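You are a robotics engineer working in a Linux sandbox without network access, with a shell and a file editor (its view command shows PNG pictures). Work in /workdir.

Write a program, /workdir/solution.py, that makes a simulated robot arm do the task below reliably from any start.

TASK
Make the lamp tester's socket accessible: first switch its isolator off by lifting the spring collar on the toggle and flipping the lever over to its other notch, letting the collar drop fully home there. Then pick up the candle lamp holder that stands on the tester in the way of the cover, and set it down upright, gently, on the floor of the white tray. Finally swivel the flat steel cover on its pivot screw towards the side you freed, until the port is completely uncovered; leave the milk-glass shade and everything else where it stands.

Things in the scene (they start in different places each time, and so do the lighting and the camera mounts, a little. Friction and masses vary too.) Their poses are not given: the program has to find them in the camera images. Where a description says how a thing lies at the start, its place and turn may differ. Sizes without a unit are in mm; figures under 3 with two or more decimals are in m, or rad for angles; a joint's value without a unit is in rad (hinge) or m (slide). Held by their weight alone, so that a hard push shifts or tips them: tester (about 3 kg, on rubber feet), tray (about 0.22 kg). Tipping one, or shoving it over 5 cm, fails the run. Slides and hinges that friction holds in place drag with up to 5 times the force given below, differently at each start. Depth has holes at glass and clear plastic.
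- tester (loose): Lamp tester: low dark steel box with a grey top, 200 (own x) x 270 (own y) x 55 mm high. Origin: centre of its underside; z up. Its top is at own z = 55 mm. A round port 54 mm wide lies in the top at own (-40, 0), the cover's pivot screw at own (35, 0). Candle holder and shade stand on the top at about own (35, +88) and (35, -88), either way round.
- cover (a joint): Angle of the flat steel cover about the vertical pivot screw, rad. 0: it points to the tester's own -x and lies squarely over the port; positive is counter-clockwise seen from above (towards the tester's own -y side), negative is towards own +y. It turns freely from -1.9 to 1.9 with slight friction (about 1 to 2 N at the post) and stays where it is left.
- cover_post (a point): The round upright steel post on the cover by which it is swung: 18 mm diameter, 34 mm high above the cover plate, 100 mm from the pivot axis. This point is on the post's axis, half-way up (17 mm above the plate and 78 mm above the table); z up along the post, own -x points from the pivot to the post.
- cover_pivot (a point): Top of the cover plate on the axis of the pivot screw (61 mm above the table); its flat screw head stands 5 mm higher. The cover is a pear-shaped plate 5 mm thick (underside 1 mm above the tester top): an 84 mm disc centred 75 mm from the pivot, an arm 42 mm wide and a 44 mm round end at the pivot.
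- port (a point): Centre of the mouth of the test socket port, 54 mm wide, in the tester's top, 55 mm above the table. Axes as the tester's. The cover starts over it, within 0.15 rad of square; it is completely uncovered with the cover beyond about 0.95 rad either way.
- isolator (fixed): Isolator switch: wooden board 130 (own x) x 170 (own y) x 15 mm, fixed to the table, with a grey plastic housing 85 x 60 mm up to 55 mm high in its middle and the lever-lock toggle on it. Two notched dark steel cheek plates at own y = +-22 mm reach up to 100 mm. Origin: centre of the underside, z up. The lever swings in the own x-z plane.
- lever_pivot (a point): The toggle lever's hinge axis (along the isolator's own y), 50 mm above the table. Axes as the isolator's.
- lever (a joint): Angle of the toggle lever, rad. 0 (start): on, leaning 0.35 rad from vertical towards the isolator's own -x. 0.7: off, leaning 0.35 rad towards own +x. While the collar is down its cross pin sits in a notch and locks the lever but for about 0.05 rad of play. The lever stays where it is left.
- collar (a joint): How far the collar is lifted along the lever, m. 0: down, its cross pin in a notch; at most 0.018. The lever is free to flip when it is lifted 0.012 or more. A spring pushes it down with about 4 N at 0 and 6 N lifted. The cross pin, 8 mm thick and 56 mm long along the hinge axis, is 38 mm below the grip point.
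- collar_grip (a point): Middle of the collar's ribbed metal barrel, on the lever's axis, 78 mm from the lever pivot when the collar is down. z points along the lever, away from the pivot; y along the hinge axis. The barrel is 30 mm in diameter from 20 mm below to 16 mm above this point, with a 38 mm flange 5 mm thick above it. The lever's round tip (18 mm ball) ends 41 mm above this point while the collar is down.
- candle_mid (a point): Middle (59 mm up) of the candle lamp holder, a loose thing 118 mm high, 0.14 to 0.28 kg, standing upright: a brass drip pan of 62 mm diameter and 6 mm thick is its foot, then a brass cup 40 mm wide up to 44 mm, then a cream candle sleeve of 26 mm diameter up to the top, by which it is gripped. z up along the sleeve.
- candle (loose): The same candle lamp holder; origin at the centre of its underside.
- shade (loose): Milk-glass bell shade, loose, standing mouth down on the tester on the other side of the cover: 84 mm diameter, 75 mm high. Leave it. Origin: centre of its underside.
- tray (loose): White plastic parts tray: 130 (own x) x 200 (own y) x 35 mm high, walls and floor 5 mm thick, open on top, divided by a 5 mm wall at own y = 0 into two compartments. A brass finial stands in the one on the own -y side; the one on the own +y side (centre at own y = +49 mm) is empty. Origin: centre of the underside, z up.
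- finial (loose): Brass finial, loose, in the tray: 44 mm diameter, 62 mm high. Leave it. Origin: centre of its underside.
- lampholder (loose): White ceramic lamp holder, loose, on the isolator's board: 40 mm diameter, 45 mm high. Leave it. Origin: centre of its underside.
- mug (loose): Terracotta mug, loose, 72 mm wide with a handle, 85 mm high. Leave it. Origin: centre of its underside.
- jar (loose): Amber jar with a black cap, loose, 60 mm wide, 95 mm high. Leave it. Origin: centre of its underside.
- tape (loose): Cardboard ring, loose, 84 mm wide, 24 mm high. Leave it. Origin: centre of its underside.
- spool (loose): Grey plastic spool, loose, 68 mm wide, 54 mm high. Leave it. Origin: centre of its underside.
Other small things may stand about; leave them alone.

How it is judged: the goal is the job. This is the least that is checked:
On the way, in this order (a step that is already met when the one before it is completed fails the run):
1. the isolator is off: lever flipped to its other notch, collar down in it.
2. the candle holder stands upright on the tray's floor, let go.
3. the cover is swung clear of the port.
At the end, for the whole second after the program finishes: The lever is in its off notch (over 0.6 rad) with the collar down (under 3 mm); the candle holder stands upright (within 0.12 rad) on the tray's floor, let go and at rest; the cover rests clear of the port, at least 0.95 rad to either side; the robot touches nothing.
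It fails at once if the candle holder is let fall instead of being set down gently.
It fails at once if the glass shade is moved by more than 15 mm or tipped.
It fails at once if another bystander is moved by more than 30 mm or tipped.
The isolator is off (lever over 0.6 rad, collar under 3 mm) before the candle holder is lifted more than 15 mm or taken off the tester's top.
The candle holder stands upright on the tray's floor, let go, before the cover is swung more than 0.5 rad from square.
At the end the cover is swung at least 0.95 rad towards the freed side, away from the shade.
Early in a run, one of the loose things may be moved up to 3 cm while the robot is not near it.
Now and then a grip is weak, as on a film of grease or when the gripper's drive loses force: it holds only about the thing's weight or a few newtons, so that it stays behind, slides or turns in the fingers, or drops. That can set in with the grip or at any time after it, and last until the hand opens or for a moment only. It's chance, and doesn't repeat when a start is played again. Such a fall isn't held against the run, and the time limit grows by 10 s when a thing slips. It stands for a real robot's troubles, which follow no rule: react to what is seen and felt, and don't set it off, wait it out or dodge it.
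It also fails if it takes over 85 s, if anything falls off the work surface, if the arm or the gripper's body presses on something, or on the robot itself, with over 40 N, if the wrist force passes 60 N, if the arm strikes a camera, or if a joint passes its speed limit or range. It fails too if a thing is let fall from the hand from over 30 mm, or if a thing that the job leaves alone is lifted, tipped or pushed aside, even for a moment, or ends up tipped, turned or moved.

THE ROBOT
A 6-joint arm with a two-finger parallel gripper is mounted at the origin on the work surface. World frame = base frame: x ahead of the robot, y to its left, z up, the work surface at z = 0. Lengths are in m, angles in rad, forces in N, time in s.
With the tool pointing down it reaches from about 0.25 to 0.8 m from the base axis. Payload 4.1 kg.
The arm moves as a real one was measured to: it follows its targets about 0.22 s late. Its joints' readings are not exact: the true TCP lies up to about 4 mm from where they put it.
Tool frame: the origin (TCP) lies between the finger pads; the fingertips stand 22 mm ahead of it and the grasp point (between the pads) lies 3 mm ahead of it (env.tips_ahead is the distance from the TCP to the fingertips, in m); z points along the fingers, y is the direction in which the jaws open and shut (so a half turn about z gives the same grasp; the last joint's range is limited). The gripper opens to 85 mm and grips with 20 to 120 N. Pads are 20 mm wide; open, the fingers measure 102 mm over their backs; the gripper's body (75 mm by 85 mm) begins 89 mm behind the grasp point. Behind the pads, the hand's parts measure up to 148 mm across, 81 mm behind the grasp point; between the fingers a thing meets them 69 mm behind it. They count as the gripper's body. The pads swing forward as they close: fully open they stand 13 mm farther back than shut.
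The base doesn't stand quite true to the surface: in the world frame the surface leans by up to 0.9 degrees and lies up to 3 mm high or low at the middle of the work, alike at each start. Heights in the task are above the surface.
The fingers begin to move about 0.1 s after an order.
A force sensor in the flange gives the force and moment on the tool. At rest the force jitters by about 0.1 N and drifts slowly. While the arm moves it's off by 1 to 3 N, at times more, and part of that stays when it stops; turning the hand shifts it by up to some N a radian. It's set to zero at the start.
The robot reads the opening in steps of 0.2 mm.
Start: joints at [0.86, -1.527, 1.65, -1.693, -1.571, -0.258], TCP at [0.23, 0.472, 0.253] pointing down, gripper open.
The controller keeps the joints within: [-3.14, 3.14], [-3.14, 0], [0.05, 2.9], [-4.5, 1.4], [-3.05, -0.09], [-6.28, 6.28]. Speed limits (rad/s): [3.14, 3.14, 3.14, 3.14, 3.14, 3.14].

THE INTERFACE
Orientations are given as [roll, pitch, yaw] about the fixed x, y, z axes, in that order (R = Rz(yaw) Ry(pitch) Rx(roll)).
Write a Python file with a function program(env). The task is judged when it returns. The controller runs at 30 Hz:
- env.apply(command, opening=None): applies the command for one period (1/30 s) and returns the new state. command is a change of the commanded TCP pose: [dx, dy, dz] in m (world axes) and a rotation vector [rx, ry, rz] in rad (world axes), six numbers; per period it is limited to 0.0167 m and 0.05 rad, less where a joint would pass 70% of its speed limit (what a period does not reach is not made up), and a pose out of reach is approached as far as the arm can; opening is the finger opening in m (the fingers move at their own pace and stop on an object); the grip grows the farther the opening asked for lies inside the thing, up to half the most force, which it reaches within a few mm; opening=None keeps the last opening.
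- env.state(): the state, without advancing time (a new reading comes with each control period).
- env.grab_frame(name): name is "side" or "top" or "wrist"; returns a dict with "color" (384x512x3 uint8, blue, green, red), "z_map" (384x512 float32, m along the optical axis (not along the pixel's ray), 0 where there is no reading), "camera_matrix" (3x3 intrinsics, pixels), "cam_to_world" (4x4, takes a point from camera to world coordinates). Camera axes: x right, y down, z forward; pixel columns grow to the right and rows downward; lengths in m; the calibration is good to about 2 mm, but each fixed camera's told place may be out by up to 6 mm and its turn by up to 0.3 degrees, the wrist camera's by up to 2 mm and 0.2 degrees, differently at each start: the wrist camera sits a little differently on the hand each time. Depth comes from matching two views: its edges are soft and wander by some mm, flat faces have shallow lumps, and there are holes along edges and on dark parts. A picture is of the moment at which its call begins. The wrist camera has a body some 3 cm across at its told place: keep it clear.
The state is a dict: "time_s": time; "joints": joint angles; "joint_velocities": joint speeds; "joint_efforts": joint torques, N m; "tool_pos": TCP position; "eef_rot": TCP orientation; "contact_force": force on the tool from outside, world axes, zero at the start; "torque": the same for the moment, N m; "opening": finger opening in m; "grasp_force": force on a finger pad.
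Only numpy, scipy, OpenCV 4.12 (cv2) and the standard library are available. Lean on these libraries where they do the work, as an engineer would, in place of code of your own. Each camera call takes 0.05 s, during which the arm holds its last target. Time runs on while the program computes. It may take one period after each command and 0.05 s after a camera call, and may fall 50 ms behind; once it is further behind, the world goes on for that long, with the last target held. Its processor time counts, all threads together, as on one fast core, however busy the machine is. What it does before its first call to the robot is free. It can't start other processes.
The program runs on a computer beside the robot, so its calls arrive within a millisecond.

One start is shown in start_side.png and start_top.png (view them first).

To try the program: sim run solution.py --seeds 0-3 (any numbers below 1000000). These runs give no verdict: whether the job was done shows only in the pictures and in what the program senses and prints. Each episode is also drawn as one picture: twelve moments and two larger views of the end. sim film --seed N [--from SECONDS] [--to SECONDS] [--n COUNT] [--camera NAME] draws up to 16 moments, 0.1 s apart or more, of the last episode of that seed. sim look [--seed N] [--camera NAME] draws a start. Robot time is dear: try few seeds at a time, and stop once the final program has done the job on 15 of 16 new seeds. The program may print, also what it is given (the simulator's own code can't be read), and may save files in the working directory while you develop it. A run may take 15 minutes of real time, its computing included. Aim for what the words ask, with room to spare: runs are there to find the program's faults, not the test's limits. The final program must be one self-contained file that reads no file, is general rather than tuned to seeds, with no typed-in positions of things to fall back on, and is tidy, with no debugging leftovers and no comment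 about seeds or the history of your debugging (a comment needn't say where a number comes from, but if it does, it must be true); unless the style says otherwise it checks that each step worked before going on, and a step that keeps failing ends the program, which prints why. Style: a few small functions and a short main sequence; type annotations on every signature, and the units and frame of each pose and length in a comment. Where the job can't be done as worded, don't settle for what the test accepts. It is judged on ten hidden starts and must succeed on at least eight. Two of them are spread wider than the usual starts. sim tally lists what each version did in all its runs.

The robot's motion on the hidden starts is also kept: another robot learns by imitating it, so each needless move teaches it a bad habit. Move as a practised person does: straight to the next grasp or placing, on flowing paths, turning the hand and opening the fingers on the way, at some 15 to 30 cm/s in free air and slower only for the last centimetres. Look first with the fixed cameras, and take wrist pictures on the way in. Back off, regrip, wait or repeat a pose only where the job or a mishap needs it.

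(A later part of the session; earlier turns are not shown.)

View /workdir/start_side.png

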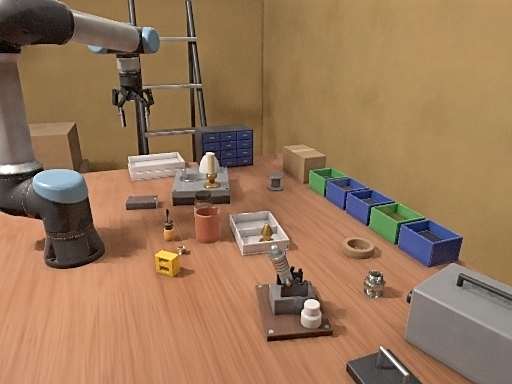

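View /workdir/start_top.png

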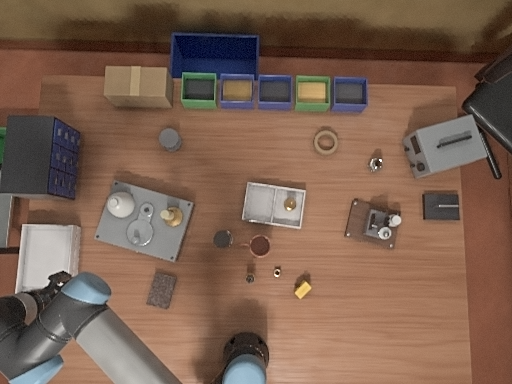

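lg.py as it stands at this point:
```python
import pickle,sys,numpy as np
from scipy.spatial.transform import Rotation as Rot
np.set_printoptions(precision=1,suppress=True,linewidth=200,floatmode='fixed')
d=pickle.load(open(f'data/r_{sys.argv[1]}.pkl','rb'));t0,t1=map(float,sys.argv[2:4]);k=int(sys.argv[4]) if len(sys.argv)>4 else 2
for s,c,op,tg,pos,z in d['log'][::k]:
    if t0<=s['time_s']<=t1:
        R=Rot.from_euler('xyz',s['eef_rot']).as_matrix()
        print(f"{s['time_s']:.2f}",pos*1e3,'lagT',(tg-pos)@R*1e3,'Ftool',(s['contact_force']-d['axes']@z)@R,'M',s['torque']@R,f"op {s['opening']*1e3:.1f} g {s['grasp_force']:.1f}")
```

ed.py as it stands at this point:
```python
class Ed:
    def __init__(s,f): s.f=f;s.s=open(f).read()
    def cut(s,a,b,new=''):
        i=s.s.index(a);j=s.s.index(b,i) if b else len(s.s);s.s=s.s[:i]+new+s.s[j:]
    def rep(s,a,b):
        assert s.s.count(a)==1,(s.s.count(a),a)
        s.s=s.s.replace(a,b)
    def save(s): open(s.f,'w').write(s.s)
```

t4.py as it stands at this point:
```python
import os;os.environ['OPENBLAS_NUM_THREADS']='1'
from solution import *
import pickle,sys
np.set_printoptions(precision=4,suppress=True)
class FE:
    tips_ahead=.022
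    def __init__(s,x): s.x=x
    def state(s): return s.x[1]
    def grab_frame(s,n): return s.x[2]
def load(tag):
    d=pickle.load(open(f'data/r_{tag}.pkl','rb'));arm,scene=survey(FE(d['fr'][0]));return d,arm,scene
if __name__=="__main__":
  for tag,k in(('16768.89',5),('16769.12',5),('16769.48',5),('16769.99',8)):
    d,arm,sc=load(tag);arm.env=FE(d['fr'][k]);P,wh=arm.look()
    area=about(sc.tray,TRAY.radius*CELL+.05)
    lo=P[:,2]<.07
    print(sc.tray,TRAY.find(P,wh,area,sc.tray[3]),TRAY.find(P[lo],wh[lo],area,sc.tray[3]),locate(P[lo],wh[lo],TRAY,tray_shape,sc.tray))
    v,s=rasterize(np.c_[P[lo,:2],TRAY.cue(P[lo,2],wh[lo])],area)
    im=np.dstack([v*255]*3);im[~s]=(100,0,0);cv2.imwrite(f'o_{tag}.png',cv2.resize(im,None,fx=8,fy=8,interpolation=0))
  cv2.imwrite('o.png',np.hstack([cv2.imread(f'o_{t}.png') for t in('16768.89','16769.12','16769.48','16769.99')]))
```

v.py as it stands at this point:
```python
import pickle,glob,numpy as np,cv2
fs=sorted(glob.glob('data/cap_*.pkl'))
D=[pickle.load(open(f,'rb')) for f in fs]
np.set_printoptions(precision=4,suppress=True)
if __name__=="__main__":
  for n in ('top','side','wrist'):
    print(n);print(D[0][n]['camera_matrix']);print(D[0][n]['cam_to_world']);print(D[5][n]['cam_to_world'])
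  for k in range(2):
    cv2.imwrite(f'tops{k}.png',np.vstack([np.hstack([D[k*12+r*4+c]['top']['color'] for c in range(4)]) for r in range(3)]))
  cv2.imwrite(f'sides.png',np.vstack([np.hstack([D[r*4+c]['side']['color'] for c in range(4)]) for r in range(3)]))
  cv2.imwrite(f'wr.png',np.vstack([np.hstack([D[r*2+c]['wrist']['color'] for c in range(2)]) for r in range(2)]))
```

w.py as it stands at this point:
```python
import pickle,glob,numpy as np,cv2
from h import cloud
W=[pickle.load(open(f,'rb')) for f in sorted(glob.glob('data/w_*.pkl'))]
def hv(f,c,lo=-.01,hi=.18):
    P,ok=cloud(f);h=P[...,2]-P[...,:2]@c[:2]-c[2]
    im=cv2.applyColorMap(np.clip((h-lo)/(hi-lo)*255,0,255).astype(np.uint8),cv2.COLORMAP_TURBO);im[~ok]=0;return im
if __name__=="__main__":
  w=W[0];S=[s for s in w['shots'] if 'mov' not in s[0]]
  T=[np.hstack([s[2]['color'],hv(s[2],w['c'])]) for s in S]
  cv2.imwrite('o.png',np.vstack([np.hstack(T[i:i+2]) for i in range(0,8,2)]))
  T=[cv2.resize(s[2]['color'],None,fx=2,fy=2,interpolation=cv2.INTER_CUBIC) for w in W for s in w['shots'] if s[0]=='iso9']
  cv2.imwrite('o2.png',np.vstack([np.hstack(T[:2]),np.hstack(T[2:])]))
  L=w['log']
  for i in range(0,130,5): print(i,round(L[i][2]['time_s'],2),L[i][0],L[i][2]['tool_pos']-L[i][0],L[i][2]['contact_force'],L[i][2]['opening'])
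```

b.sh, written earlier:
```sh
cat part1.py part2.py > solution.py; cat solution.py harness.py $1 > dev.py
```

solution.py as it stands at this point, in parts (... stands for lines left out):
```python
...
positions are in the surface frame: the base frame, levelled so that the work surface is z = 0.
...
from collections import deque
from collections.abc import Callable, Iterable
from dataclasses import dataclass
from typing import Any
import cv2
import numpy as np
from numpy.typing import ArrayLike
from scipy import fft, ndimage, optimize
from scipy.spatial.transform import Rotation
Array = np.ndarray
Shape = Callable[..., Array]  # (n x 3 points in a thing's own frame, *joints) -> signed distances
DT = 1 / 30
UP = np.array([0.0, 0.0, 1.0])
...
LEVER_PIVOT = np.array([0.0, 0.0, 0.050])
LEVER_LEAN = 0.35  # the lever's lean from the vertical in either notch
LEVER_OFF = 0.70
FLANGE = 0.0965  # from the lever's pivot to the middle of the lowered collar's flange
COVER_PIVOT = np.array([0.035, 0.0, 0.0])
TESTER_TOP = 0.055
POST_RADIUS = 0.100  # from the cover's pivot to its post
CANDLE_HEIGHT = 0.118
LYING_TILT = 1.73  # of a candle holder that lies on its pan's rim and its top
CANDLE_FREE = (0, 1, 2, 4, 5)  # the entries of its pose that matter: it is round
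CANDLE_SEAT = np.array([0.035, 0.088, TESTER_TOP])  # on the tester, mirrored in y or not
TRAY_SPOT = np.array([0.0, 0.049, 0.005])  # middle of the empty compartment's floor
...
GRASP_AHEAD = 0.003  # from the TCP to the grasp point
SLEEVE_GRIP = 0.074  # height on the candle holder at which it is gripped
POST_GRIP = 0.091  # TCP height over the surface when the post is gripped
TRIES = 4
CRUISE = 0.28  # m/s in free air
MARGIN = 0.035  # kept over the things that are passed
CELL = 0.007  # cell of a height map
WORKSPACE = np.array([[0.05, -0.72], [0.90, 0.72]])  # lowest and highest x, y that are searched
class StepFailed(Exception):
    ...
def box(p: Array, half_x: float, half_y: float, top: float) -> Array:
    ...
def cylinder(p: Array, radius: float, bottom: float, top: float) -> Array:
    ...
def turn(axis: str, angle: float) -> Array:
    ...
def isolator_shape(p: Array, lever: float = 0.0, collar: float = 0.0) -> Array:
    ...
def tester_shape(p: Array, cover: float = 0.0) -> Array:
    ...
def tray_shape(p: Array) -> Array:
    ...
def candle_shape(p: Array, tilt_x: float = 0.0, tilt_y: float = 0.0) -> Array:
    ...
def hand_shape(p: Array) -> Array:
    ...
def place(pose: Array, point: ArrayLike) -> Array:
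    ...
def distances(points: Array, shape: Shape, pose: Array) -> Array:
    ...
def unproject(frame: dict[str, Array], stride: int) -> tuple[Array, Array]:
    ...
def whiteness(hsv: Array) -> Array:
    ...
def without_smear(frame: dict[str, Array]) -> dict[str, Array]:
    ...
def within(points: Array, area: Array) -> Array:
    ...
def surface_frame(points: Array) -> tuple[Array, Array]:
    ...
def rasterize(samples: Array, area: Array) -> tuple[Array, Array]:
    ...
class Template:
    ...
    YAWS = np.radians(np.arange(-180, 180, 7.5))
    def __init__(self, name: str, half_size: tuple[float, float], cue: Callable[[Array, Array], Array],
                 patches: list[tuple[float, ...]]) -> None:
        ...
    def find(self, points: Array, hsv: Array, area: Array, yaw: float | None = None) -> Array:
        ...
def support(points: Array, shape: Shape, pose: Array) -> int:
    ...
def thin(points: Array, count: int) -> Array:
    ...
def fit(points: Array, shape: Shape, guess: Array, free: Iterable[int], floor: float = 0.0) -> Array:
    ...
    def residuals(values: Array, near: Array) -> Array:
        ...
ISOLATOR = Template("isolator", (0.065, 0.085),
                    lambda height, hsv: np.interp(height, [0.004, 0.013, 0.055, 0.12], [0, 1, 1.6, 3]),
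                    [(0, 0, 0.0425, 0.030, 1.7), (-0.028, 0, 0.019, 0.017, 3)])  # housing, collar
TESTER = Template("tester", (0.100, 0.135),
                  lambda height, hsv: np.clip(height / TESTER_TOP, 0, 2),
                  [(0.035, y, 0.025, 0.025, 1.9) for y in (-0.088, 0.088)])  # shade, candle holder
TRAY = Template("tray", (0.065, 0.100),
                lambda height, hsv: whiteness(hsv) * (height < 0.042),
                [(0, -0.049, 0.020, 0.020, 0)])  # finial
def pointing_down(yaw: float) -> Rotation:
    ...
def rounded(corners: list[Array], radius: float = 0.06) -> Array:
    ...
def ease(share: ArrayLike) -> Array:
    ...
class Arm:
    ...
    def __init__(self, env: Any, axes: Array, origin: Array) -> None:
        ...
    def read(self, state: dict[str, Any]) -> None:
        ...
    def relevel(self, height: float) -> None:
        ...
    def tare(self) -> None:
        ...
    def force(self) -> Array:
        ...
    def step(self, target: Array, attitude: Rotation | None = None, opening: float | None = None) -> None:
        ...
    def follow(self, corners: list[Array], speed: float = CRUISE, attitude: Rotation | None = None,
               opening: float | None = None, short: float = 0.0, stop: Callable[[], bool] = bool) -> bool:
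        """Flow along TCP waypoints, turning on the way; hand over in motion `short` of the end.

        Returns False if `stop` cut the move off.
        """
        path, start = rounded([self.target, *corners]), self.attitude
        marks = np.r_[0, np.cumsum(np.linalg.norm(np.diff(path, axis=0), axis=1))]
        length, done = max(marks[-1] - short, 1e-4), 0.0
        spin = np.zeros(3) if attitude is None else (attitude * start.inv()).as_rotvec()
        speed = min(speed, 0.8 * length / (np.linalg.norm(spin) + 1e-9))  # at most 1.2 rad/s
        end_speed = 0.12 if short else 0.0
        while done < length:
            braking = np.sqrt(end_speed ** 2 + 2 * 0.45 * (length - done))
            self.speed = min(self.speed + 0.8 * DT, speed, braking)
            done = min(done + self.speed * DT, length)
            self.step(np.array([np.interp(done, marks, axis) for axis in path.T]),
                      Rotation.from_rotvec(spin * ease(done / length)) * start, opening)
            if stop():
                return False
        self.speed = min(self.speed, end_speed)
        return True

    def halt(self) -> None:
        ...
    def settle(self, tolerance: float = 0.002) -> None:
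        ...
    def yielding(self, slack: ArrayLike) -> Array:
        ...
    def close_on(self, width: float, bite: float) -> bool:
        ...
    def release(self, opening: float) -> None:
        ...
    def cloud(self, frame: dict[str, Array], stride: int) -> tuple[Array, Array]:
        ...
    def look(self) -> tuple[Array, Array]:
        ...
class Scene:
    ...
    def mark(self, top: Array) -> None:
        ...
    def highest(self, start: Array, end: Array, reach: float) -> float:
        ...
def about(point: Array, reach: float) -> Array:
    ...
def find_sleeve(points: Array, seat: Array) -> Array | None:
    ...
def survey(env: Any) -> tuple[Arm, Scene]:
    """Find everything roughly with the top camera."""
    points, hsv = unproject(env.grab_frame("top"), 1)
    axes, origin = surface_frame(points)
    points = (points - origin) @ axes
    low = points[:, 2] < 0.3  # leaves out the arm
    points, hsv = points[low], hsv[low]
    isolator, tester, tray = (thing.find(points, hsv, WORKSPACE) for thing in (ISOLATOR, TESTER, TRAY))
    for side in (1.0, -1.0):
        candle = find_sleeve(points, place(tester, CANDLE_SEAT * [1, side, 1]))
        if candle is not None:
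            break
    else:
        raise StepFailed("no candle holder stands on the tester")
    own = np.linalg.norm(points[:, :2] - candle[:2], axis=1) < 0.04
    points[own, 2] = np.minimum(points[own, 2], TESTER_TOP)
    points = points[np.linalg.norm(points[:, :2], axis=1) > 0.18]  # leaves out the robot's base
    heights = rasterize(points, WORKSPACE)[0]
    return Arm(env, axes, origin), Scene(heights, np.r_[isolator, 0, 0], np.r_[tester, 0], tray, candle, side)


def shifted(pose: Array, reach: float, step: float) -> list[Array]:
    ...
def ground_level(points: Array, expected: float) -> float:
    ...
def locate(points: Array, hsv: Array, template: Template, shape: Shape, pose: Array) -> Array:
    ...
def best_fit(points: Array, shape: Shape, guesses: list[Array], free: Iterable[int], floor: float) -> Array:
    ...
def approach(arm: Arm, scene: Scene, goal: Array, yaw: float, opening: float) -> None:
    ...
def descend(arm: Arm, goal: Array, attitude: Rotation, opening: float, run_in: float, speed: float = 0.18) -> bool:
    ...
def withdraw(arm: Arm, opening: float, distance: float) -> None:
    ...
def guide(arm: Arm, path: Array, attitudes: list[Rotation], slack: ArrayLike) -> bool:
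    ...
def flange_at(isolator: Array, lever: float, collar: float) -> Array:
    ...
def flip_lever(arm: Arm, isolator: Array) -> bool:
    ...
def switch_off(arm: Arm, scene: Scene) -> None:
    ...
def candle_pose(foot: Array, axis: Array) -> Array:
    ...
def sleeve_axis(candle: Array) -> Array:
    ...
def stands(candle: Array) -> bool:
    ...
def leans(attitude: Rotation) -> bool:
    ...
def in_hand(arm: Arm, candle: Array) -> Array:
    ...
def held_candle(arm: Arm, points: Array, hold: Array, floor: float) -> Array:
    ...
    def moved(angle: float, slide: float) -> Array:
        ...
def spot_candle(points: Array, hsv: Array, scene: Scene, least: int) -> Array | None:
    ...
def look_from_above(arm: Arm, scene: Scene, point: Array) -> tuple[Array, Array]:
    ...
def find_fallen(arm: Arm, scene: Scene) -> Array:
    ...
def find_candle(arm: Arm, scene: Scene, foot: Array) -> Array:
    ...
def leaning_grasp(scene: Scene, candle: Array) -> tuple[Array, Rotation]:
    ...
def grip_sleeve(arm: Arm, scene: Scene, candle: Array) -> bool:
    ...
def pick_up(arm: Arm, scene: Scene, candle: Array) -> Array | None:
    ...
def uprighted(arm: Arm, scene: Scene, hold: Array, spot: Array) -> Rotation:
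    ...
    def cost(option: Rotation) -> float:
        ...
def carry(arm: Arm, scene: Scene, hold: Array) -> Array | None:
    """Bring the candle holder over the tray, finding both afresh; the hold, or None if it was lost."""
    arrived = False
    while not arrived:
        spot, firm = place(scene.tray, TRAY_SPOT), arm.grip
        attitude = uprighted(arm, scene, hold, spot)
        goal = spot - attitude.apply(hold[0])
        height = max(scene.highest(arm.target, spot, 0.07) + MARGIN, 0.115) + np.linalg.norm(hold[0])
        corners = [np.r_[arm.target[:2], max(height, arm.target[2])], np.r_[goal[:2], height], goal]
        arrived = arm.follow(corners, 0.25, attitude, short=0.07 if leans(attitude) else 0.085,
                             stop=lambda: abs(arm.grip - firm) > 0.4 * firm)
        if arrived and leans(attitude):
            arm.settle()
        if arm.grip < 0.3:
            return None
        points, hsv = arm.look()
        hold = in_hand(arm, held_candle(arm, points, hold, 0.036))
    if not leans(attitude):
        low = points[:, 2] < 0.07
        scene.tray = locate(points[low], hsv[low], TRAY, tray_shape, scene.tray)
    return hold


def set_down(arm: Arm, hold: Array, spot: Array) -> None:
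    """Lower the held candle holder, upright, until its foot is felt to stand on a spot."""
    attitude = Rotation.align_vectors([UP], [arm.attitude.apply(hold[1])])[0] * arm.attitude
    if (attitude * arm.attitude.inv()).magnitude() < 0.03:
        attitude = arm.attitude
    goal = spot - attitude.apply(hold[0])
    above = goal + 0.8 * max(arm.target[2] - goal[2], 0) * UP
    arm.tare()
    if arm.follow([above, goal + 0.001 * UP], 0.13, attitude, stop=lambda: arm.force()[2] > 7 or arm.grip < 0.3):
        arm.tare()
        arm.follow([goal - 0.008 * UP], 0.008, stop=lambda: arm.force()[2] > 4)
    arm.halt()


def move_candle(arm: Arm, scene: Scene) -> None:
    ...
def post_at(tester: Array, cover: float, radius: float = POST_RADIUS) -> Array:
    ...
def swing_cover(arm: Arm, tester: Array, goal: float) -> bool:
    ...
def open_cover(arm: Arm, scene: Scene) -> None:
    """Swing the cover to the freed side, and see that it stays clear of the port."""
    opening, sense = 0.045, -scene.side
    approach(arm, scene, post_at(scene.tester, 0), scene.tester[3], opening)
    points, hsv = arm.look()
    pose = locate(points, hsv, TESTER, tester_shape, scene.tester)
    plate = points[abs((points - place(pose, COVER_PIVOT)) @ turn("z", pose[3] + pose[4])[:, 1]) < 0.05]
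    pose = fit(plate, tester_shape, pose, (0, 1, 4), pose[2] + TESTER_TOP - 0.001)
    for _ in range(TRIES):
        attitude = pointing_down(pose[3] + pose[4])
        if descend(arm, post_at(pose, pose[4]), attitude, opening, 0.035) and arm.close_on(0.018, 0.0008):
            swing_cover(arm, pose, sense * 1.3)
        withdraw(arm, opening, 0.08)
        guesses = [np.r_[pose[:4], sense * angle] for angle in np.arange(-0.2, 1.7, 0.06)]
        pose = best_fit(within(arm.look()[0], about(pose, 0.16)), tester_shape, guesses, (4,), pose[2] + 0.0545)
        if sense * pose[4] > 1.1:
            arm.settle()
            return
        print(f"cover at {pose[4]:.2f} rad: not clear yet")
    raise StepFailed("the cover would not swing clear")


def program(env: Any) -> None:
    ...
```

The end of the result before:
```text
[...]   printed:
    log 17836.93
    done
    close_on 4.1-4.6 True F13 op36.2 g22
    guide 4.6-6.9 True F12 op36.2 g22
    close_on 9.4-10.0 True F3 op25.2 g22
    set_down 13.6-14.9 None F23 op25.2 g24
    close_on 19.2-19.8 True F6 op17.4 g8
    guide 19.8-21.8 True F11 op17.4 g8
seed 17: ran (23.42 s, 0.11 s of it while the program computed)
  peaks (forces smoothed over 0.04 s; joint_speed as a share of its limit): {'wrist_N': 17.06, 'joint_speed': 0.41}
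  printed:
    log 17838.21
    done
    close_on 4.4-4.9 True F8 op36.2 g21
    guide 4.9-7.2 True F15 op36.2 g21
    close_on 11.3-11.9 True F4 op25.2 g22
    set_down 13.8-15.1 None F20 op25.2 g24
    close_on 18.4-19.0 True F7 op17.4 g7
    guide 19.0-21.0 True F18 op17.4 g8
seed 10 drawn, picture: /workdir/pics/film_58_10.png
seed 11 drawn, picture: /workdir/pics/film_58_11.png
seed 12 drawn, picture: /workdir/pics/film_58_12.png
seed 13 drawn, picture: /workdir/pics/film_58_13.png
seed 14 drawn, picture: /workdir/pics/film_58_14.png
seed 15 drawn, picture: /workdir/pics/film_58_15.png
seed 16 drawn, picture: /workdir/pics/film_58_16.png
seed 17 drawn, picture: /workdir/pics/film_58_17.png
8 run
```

```bash
cd /workdir; cat > sp.py <<'E'
import pickle,sys,numpy as np,cv2
rows=[]
for t in sys.argv[1:]:
    d=pickle.load(open(f'data/r_{t}.pkl','rb'));S=[l[0] for l in d['log']]
    T=np.array([s['time_s'] for s in S]);P=np.array([s['tool_pos'] for s in S]);G=np.array([s['grasp_force'] for s in S])
    v=np.linalg.norm(np.gradient(P,T,axis=0),axis=1)
    im=np.full((260,1900,3),255,np.uint8)
    for k in range(30): cv2.line(im,(k*70,0),(k*70,260),(220,220,220))
    for y in (0,.1,.2,.3): cv2.line(im,(0,int(250-y*750)),(1900,int(250-y*750)),(220,220,220))
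    for y,c in((v*750,(0,0,255)),(P[:,2]*750,(255,0,0)),(G*3,(0,150,0))): cv2.polylines(im,[np.c_[T*70,250-y].astype(np.int32)],0,c,2)
    for n,s,f in d['fr']: cv2.circle(im,(int(s['time_s']*70),8),5,(0,0,0),-1)
    rows.append(im)
cv2.imwrite('o.png',np.vstack(rows))
E
python3 sp.py 17750.48 17750.88 17832.34 17836.93 17838.21; python3 lg.py 17832.34 14.2 15.1 1
```

View /workdir/o.png

```text
14.20 [506.0  27.0 122.4] lagT [ 1.7  0.3 27.5] Ftool [-0.3 -0.8 -0.7] M [0.1 0.0 0.1] op 25.2 g 22.1
14.23 [506.1  26.8 118.1] lagT [ 1.4  0.1 26.9] Ftool [ 0.5 -0.5 -1.3] M [0.1 0.0 0.1] op 25.2 g 22.1
14.27 [506.2  26.5 113.8] lagT [ 1.1  0.0 25.8] Ftool [-0.2 -1.0 -0.9] M [0.1 0.0 0.1] op 25.2 g 22.1
14.30 [506.3  26.4 109.6] lagT [ 0.9 -0.1 24.1] Ftool [ 0.9 -0.9 -0.2] M [0.1 0.0 0.1] op 25.2 g 22.1
14.33 [506.3  26.2 105.5] lagT [ 0.8 -0.1 22.0] Ftool [ 1.3 -1.6 -0.5] M [0.1 0.0 0.1] op 25.2 g 22.1
14.37 [506.3  26.1 101.6] lagT [ 0.7 -0.1 19.6] Ftool [ 0.6 -1.7 -0.9] M [0.1 0.0 0.1] op 25.2 g 22.1
14.40 [506.3  26.1  98.0] lagT [ 0.5 -0.1 16.5] Ftool [-0.3 -0.1  0.7] M [0.1 0.0 0.1] op 25.2 g 22.1
14.43 [506.3  26.0  94.7] lagT [ 0.5 -0.1 13.5] Ftool [-0.8 -0.4 -0.2] M [0.1 0.0 0.1] op 25.2 g 22.1
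14.47 [506.2  26.0  91.8] lagT [ 0.4 -0.1 10.9] Ftool [-0.5  0.7  0.3] M [0.1 0.0 0.1] op 25.2 g 22.1
14.50 [506.2  26.0  89.4] lagT [ 0.4 -0.1  8.8] Ftool [-0.4  0.4  0.1] M [0.1 0.0 0.1] op 25.2 g 22.1
14.53 [506.2  26.0  87.5] lagT [ 0.3 -0.1  7.1] Ftool [-0.3  0.7  0.1] M [0.1 0.0 0.1] op 25.2 g 22.1
14.57 [506.2  25.9  85.9] lagT [ 0.3 -0.1  5.8] Ftool [-0.5  1.1  0.1] M [0.1 0.0 0.1] op 25.2 g 22.1
14.60 [506.2  25.9  84.6] lagT [ 0.2 -0.1  4.8] Ftool [-0.3  0.4  0.2] M [0.1 0.0 0.1] op 25.2 g 22.1
14.63 [506.2  25.9  83.6] lagT [ 0.2 -0.1  4.0] Ftool [-0.2  0.3  0.3] M [0.1 0.0 0.1] op 25.2 g 22.1
14.67 [506.2  25.9  82.7] lagT [ 0.2 -0.1  3.4] Ftool [-0.4  0.0 -0.6] M [0.1 0.0 0.1] op 25.2 g 22.1
14.70 [506.2  25.9  81.9] lagT [ 0.2 -0.1  2.9] Ftool [-2.7  1.0 -6.6] M [-0.1 -0.5  0.1] op 25.2 g 22.7
14.73 [506.1  25.9  81.3] lagT [ 0.2 -0.1  2.6] Ftool [ -4.2   2.8 -16.3] M [-0.5 -1.2  0.1] op 25.2 g 23.5
14.77 [506.4  25.9  81.2] lagT [-0.0 -0.0  2.7] Ftool [ -5.7   3.6 -20.4] M [-0.7 -1.5  0.1] op 25.2 g 23.9
14.80 [506.6  25.8  81.1] lagT [-0.2  0.1 -0.1] Ftool [ -6.2   3.5 -23.5] M [-0.8 -1.7  0.1] op 25.2 g 24.2
14.83 [506.8  25.8  81.0] lagT [-0.2  0.1 -0.1] Ftool [ -5.6   3.1 -20.5] M [-0.7 -1.5  0.1] op 25.2 g 24.2
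14.87 [506.8  25.8  81.0] lagT [-0.1  0.0  0.0] Ftool [ -4.6   2.8 -17.1] M [-0.5 -1.2  0.1] op 25.2 g 23.9
14.90 [506.8  25.8  81.1] lagT [-0.1  0.1  0.1] Ftool [ -4.2   2.4 -14.4] M [-0.4 -1.0  0.1] op 25.2 g 23.6
14.93 [506.8  25.8  81.1] lagT [-0.1  0.0  0.1] Ftool [ -3.6   2.0 -12.7] M [-0.3 -0.9  0.1] op 25.2 g 23.4
14.97 [506.8  25.8  81.1] lagT [-0.0  0.0  0.1] Ftool [ 0.2  0.4 -2.0] M [ 0.1 -0.0  0.1] op 28.8 g 0.0
15.00 [506.7  25.8  81.0] lagT [ 0.0  0.0 -0.0] Ftool [-0.1  0.3 -1.9] M [ 0.1 -0.0  0.1] op 33.7 g 0.0
15.03 [506.6  25.8  80.8] lagT [ 0.1 -0.0 -0.2] Ftool [-0.3  0.6 -1.9] M [ 0.1 -0.0  0.1] op 38.7 g 0.0
15.07 [506.6  25.8  80.8] lagT [ 0.1 -0.0 -1.1] Ftool [-0.2  0.4 -1.9] M [ 0.1 -0.0  0.1] op 43.7 g 0.0
15.10 [506.6  25.8  80.8] lagT [ 0.1 -0.0 -2.9] Ftool [-0.2  0.3 -2.2] M [ 0.1 -0.0  0.1] op 48.7 g 0.0
```

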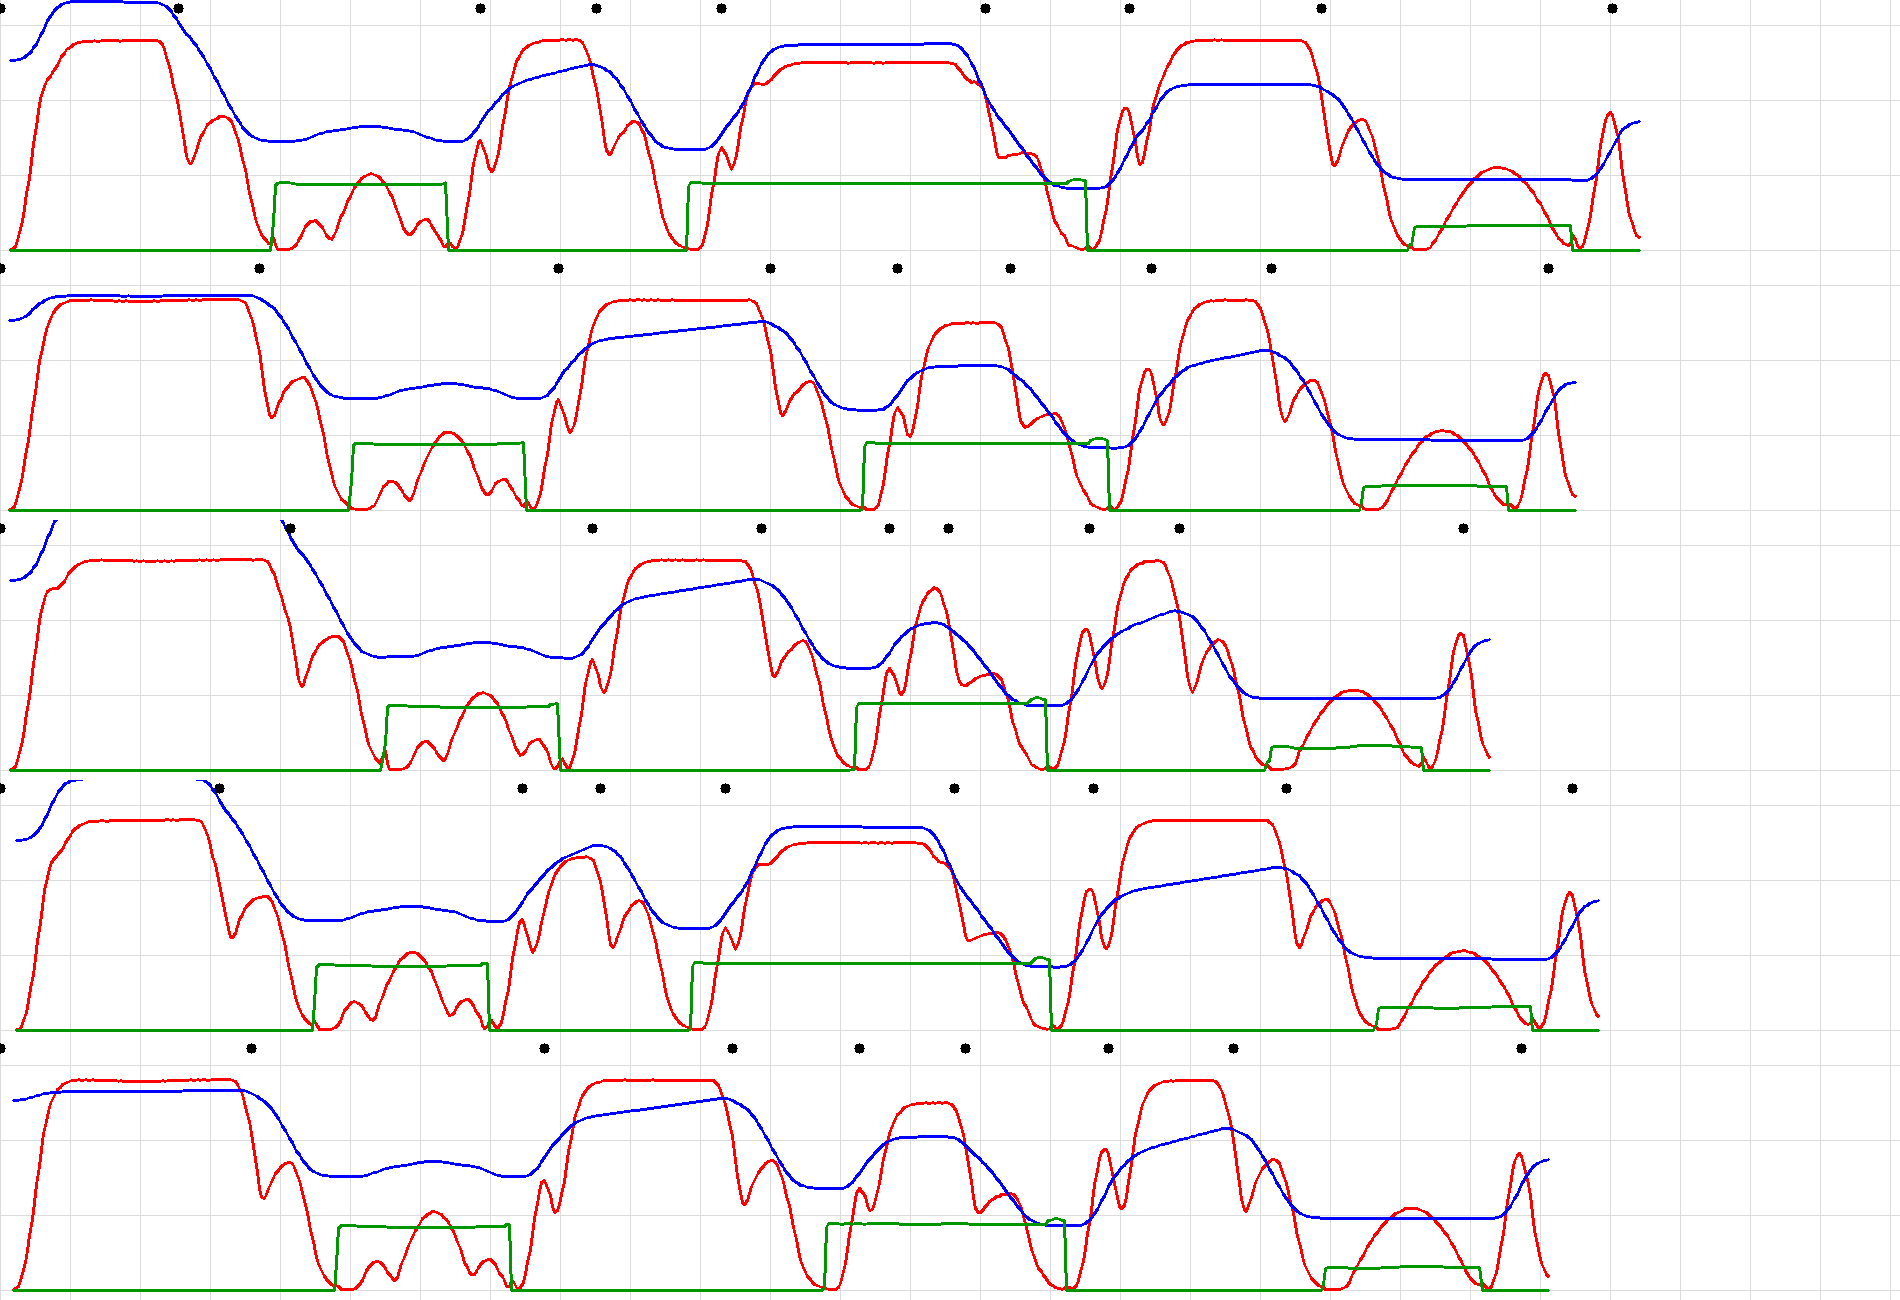

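```bash
cd /workdir; python3 - <<'E'
from ed import Ed
e=Ed('part2.py')
e.cut("    points = (points - origin) @ axes\n    low","    isolator, tester, tray =",'''    arm, points = Arm(env, axes, origin), (points - origin) @ axes
    robot = (points[:, 2] > 0.3) | (np.linalg.norm(points[:, :2], axis=1) < 0.18)
    robot |= (points[:, 2] > 0.12) & (np.linalg.norm(points[:, :2] - arm.pos[:2], axis=1) < 0.11)
    points, hsv = points[~robot], hsv[~robot]
''')
e.rep('''    points = points[np.linalg.norm(points[:, :2], axis=1) > 0.18]  # leaves out the robot's base
''','')
e.rep("return Arm(env, axes, origin), Scene(","return arm, Scene(")
e.rep("0.12 if short","0.18 if short")
e.rep("goal + 0.001 * UP], 0.13, attitude, stop=lambda: arm.force()[2] > 7 or arm.grip < 0.3)","goal + 0.003 * UP], 0.15, attitude, stop=lambda: arm.force()[2] > 7)")
e.rep("abs(arm.grip - firm) > 0.4 * firm)","abs(arm.grip - firm) > max(0.4 * firm, 1))")
e.rep('''        if arm.grip < 0.3:
            return None
        points, hsv = arm.look()
''','''        points, hsv = arm.look()
        if arm.grip < 1 and np.sum(np.linalg.norm(points - arm.pos, axis=1) < 0.05) < 100:
            return None
''')
e.save()
E
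sh b.sh; cat > t9.py <<'E'
from t4 import *
from v import D
ims=[]
for d in D:
    arm,sc=survey(FE((0,d['state'],d['top'])))
    print(sc.side,np.round(sc.candle[:2]-place(sc.tester,CANDLE_SEAT*[1,sc.side,1])[:2],3),round(sc.highest(arm.pos,sc.isolator,.08),3),sc.isolator[:4],sc.tray)
    ims.append(cv2.resize(cv2.applyColorMap(np.clip(sc.heights[::-1,::-1]/.3*255,0,255).astype(np.uint8),cv2.COLORMAP_TURBO),None,fx=2.3,fy=2.3,interpolation=0))
cv2.imwrite('o.png',np.vstack([np.hstack(ims[i:i+4]) for i in range(0,12,4)]))
for t,ks in(('17750.48',(4,5)),('17560.43',(4,5,6,10,11))):
    d,arm,sc=load(t)
    for k in ks:
        arm.env=FE(d['fr'][k]);P=arm.look()[0];print(arm.opening,np.sum(np.linalg.norm(P-arm.pos,axis=1)<.05))
from w import W
for n,s,f in W[0]['shots'][-4:]:
    arm.env=FE((0,s,f));P=arm.look()[0];print('empty',arm.opening,np.sum(np.linalg.norm(P-arm.pos,axis=1)<.05))
E
python3 t9.py
```

View /workdir/o.png

```text
-1.0 [0.002 0.012] 0.161 [ 0.5295 -0.0025  0.      0.    ] [ 0.5015  0.4035  0.     -0.3927]
1.0 [ 0.001 -0.01 ] 0.147 [ 0.4525 -0.4155  0.     -0.1309] [0.5225 0.2565 0.     0.    ]
-1.0 [-0.03   0.001] 0.158 [ 0.7115 -0.0865  0.     -0.6545] [ 0.5155 -0.2755  0.     -0.2618]
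-1.0 [ 0.    -0.004] 0.154 [ 0.6975 -0.1005  0.     -0.6545] [ 0.5015 -0.3455  0.      0.    ]
-1.0 [-0.003  0.004] 0.148 [ 0.5645  0.3965  0.     -0.5236] [ 0.5365  0.0255  0.     -0.2618]
1.0 [ 0.003 -0.005] 0.147 [ 0.4175 -0.4295  0.     -0.7854] [0.5365 0.3895 0.     0.    ]
1.0 [-0.004  0.011] 0.141 [ 0.5925  0.3685  0.     -0.1309] [ 0.6625 -0.0655  0.      0.2618]
-1.0 [ 0.    -0.003] 0.157 [ 0.4455 -0.3665  0.     -0.2618] [ 0.5505 -0.0655  0.     -0.2618]
1.0 [-0.011  0.007] 0.155 [0.5855 0.1305 0.     0.6545] [ 0.5295  0.3825  0.     -0.1309]
-1.0 [0.005 0.011] 0.155 [0.6485 0.0465 0.     0.6545] [ 0.4105  0.2635  0.     -0.3927]
-1.0 [-0.02   0.007] 0.158 [0.5225 0.0605 0.     0.9163] [ 0.5225  0.3895  0.     -0.1309]
1.0 [ 0.009 -0.021] 0.148 [ 0.4455 -0.4505  0.     -0.3927] [ 0.5925 -0.0725  0.      0.    ]
-1.0 [-0.011  0.007] 0.158 [ 0.5925  0.0535  0.     -0.1309] [0.5995 0.3055 0.     0.    ]
-1.0 [0.007 0.003] 0.16 [ 0.5925 -0.0025  0.     -0.2618] [0.5435 0.3475 0.     0.2618]
-1.0 [-0.016 -0.003] 0.153 [ 0.4875 -0.3595  0.     -0.1309] [ 0.5715  0.4105  0.     -0.3927]
-1.0 [ 0.006 -0.003] 0.147 [ 0.4665 -0.4225  0.     -0.1309] [ 0.5155 -0.0165  0.      0.2618]
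1.0 [-0.004  0.013] 0.157 [ 0.6485 -0.0235  0.      0.6545] [0.4595 0.3755 0.     0.1309]
-1.0 [-0.003 -0.011] 0.145 [ 0.3965 -0.4225  0.     -0.3927] [ 0.5435 -0.1215  0.      0.1309]
-1.0 [ 0.013 -0.002] 0.152 [ 0.6065 -0.2475  0.      0.6545] [0.6975 0.0395 0.     0.1309]
1.0 [ 0.001 -0.003] 0.143 [ 0.3965 -0.4295  0.     -0.1309] [0.3965 0.3965 0.     0.    ]
-1.0 [-0.024 -0.006] 0.156 [ 0.4595 -0.4295  0.      0.3927] [ 0.6275 -0.0585  0.     -0.2618]
-1.0 [-0.019  0.012] 0.153 [ 0.5435  0.3965  0.     -0.7854] [ 0.5365 -0.0165  0.      0.1309]
1.0 [-0.     0.005] 0.156 [0.4735 0.3545 0.     0.5236] [ 0.6135  0.0115  0.     -0.3927]
-1.0 [0.002 0.002] 0.158 [ 0.6905  0.0185  0.     -0.6545] [ 0.4875 -0.2405  0.     -0.1309]
0.025238999999999998 1962
0.025238999999999998 1973
0.025238999999999998 1938
0.025238999999999998 1948
0.059965 0
0.023985999999999997 1518
0.023985999999999997 1512
empty 0.030071999999999998 0
empty 0.030071999999999998 0
empty 0.0 0
empty 0.0 0
```

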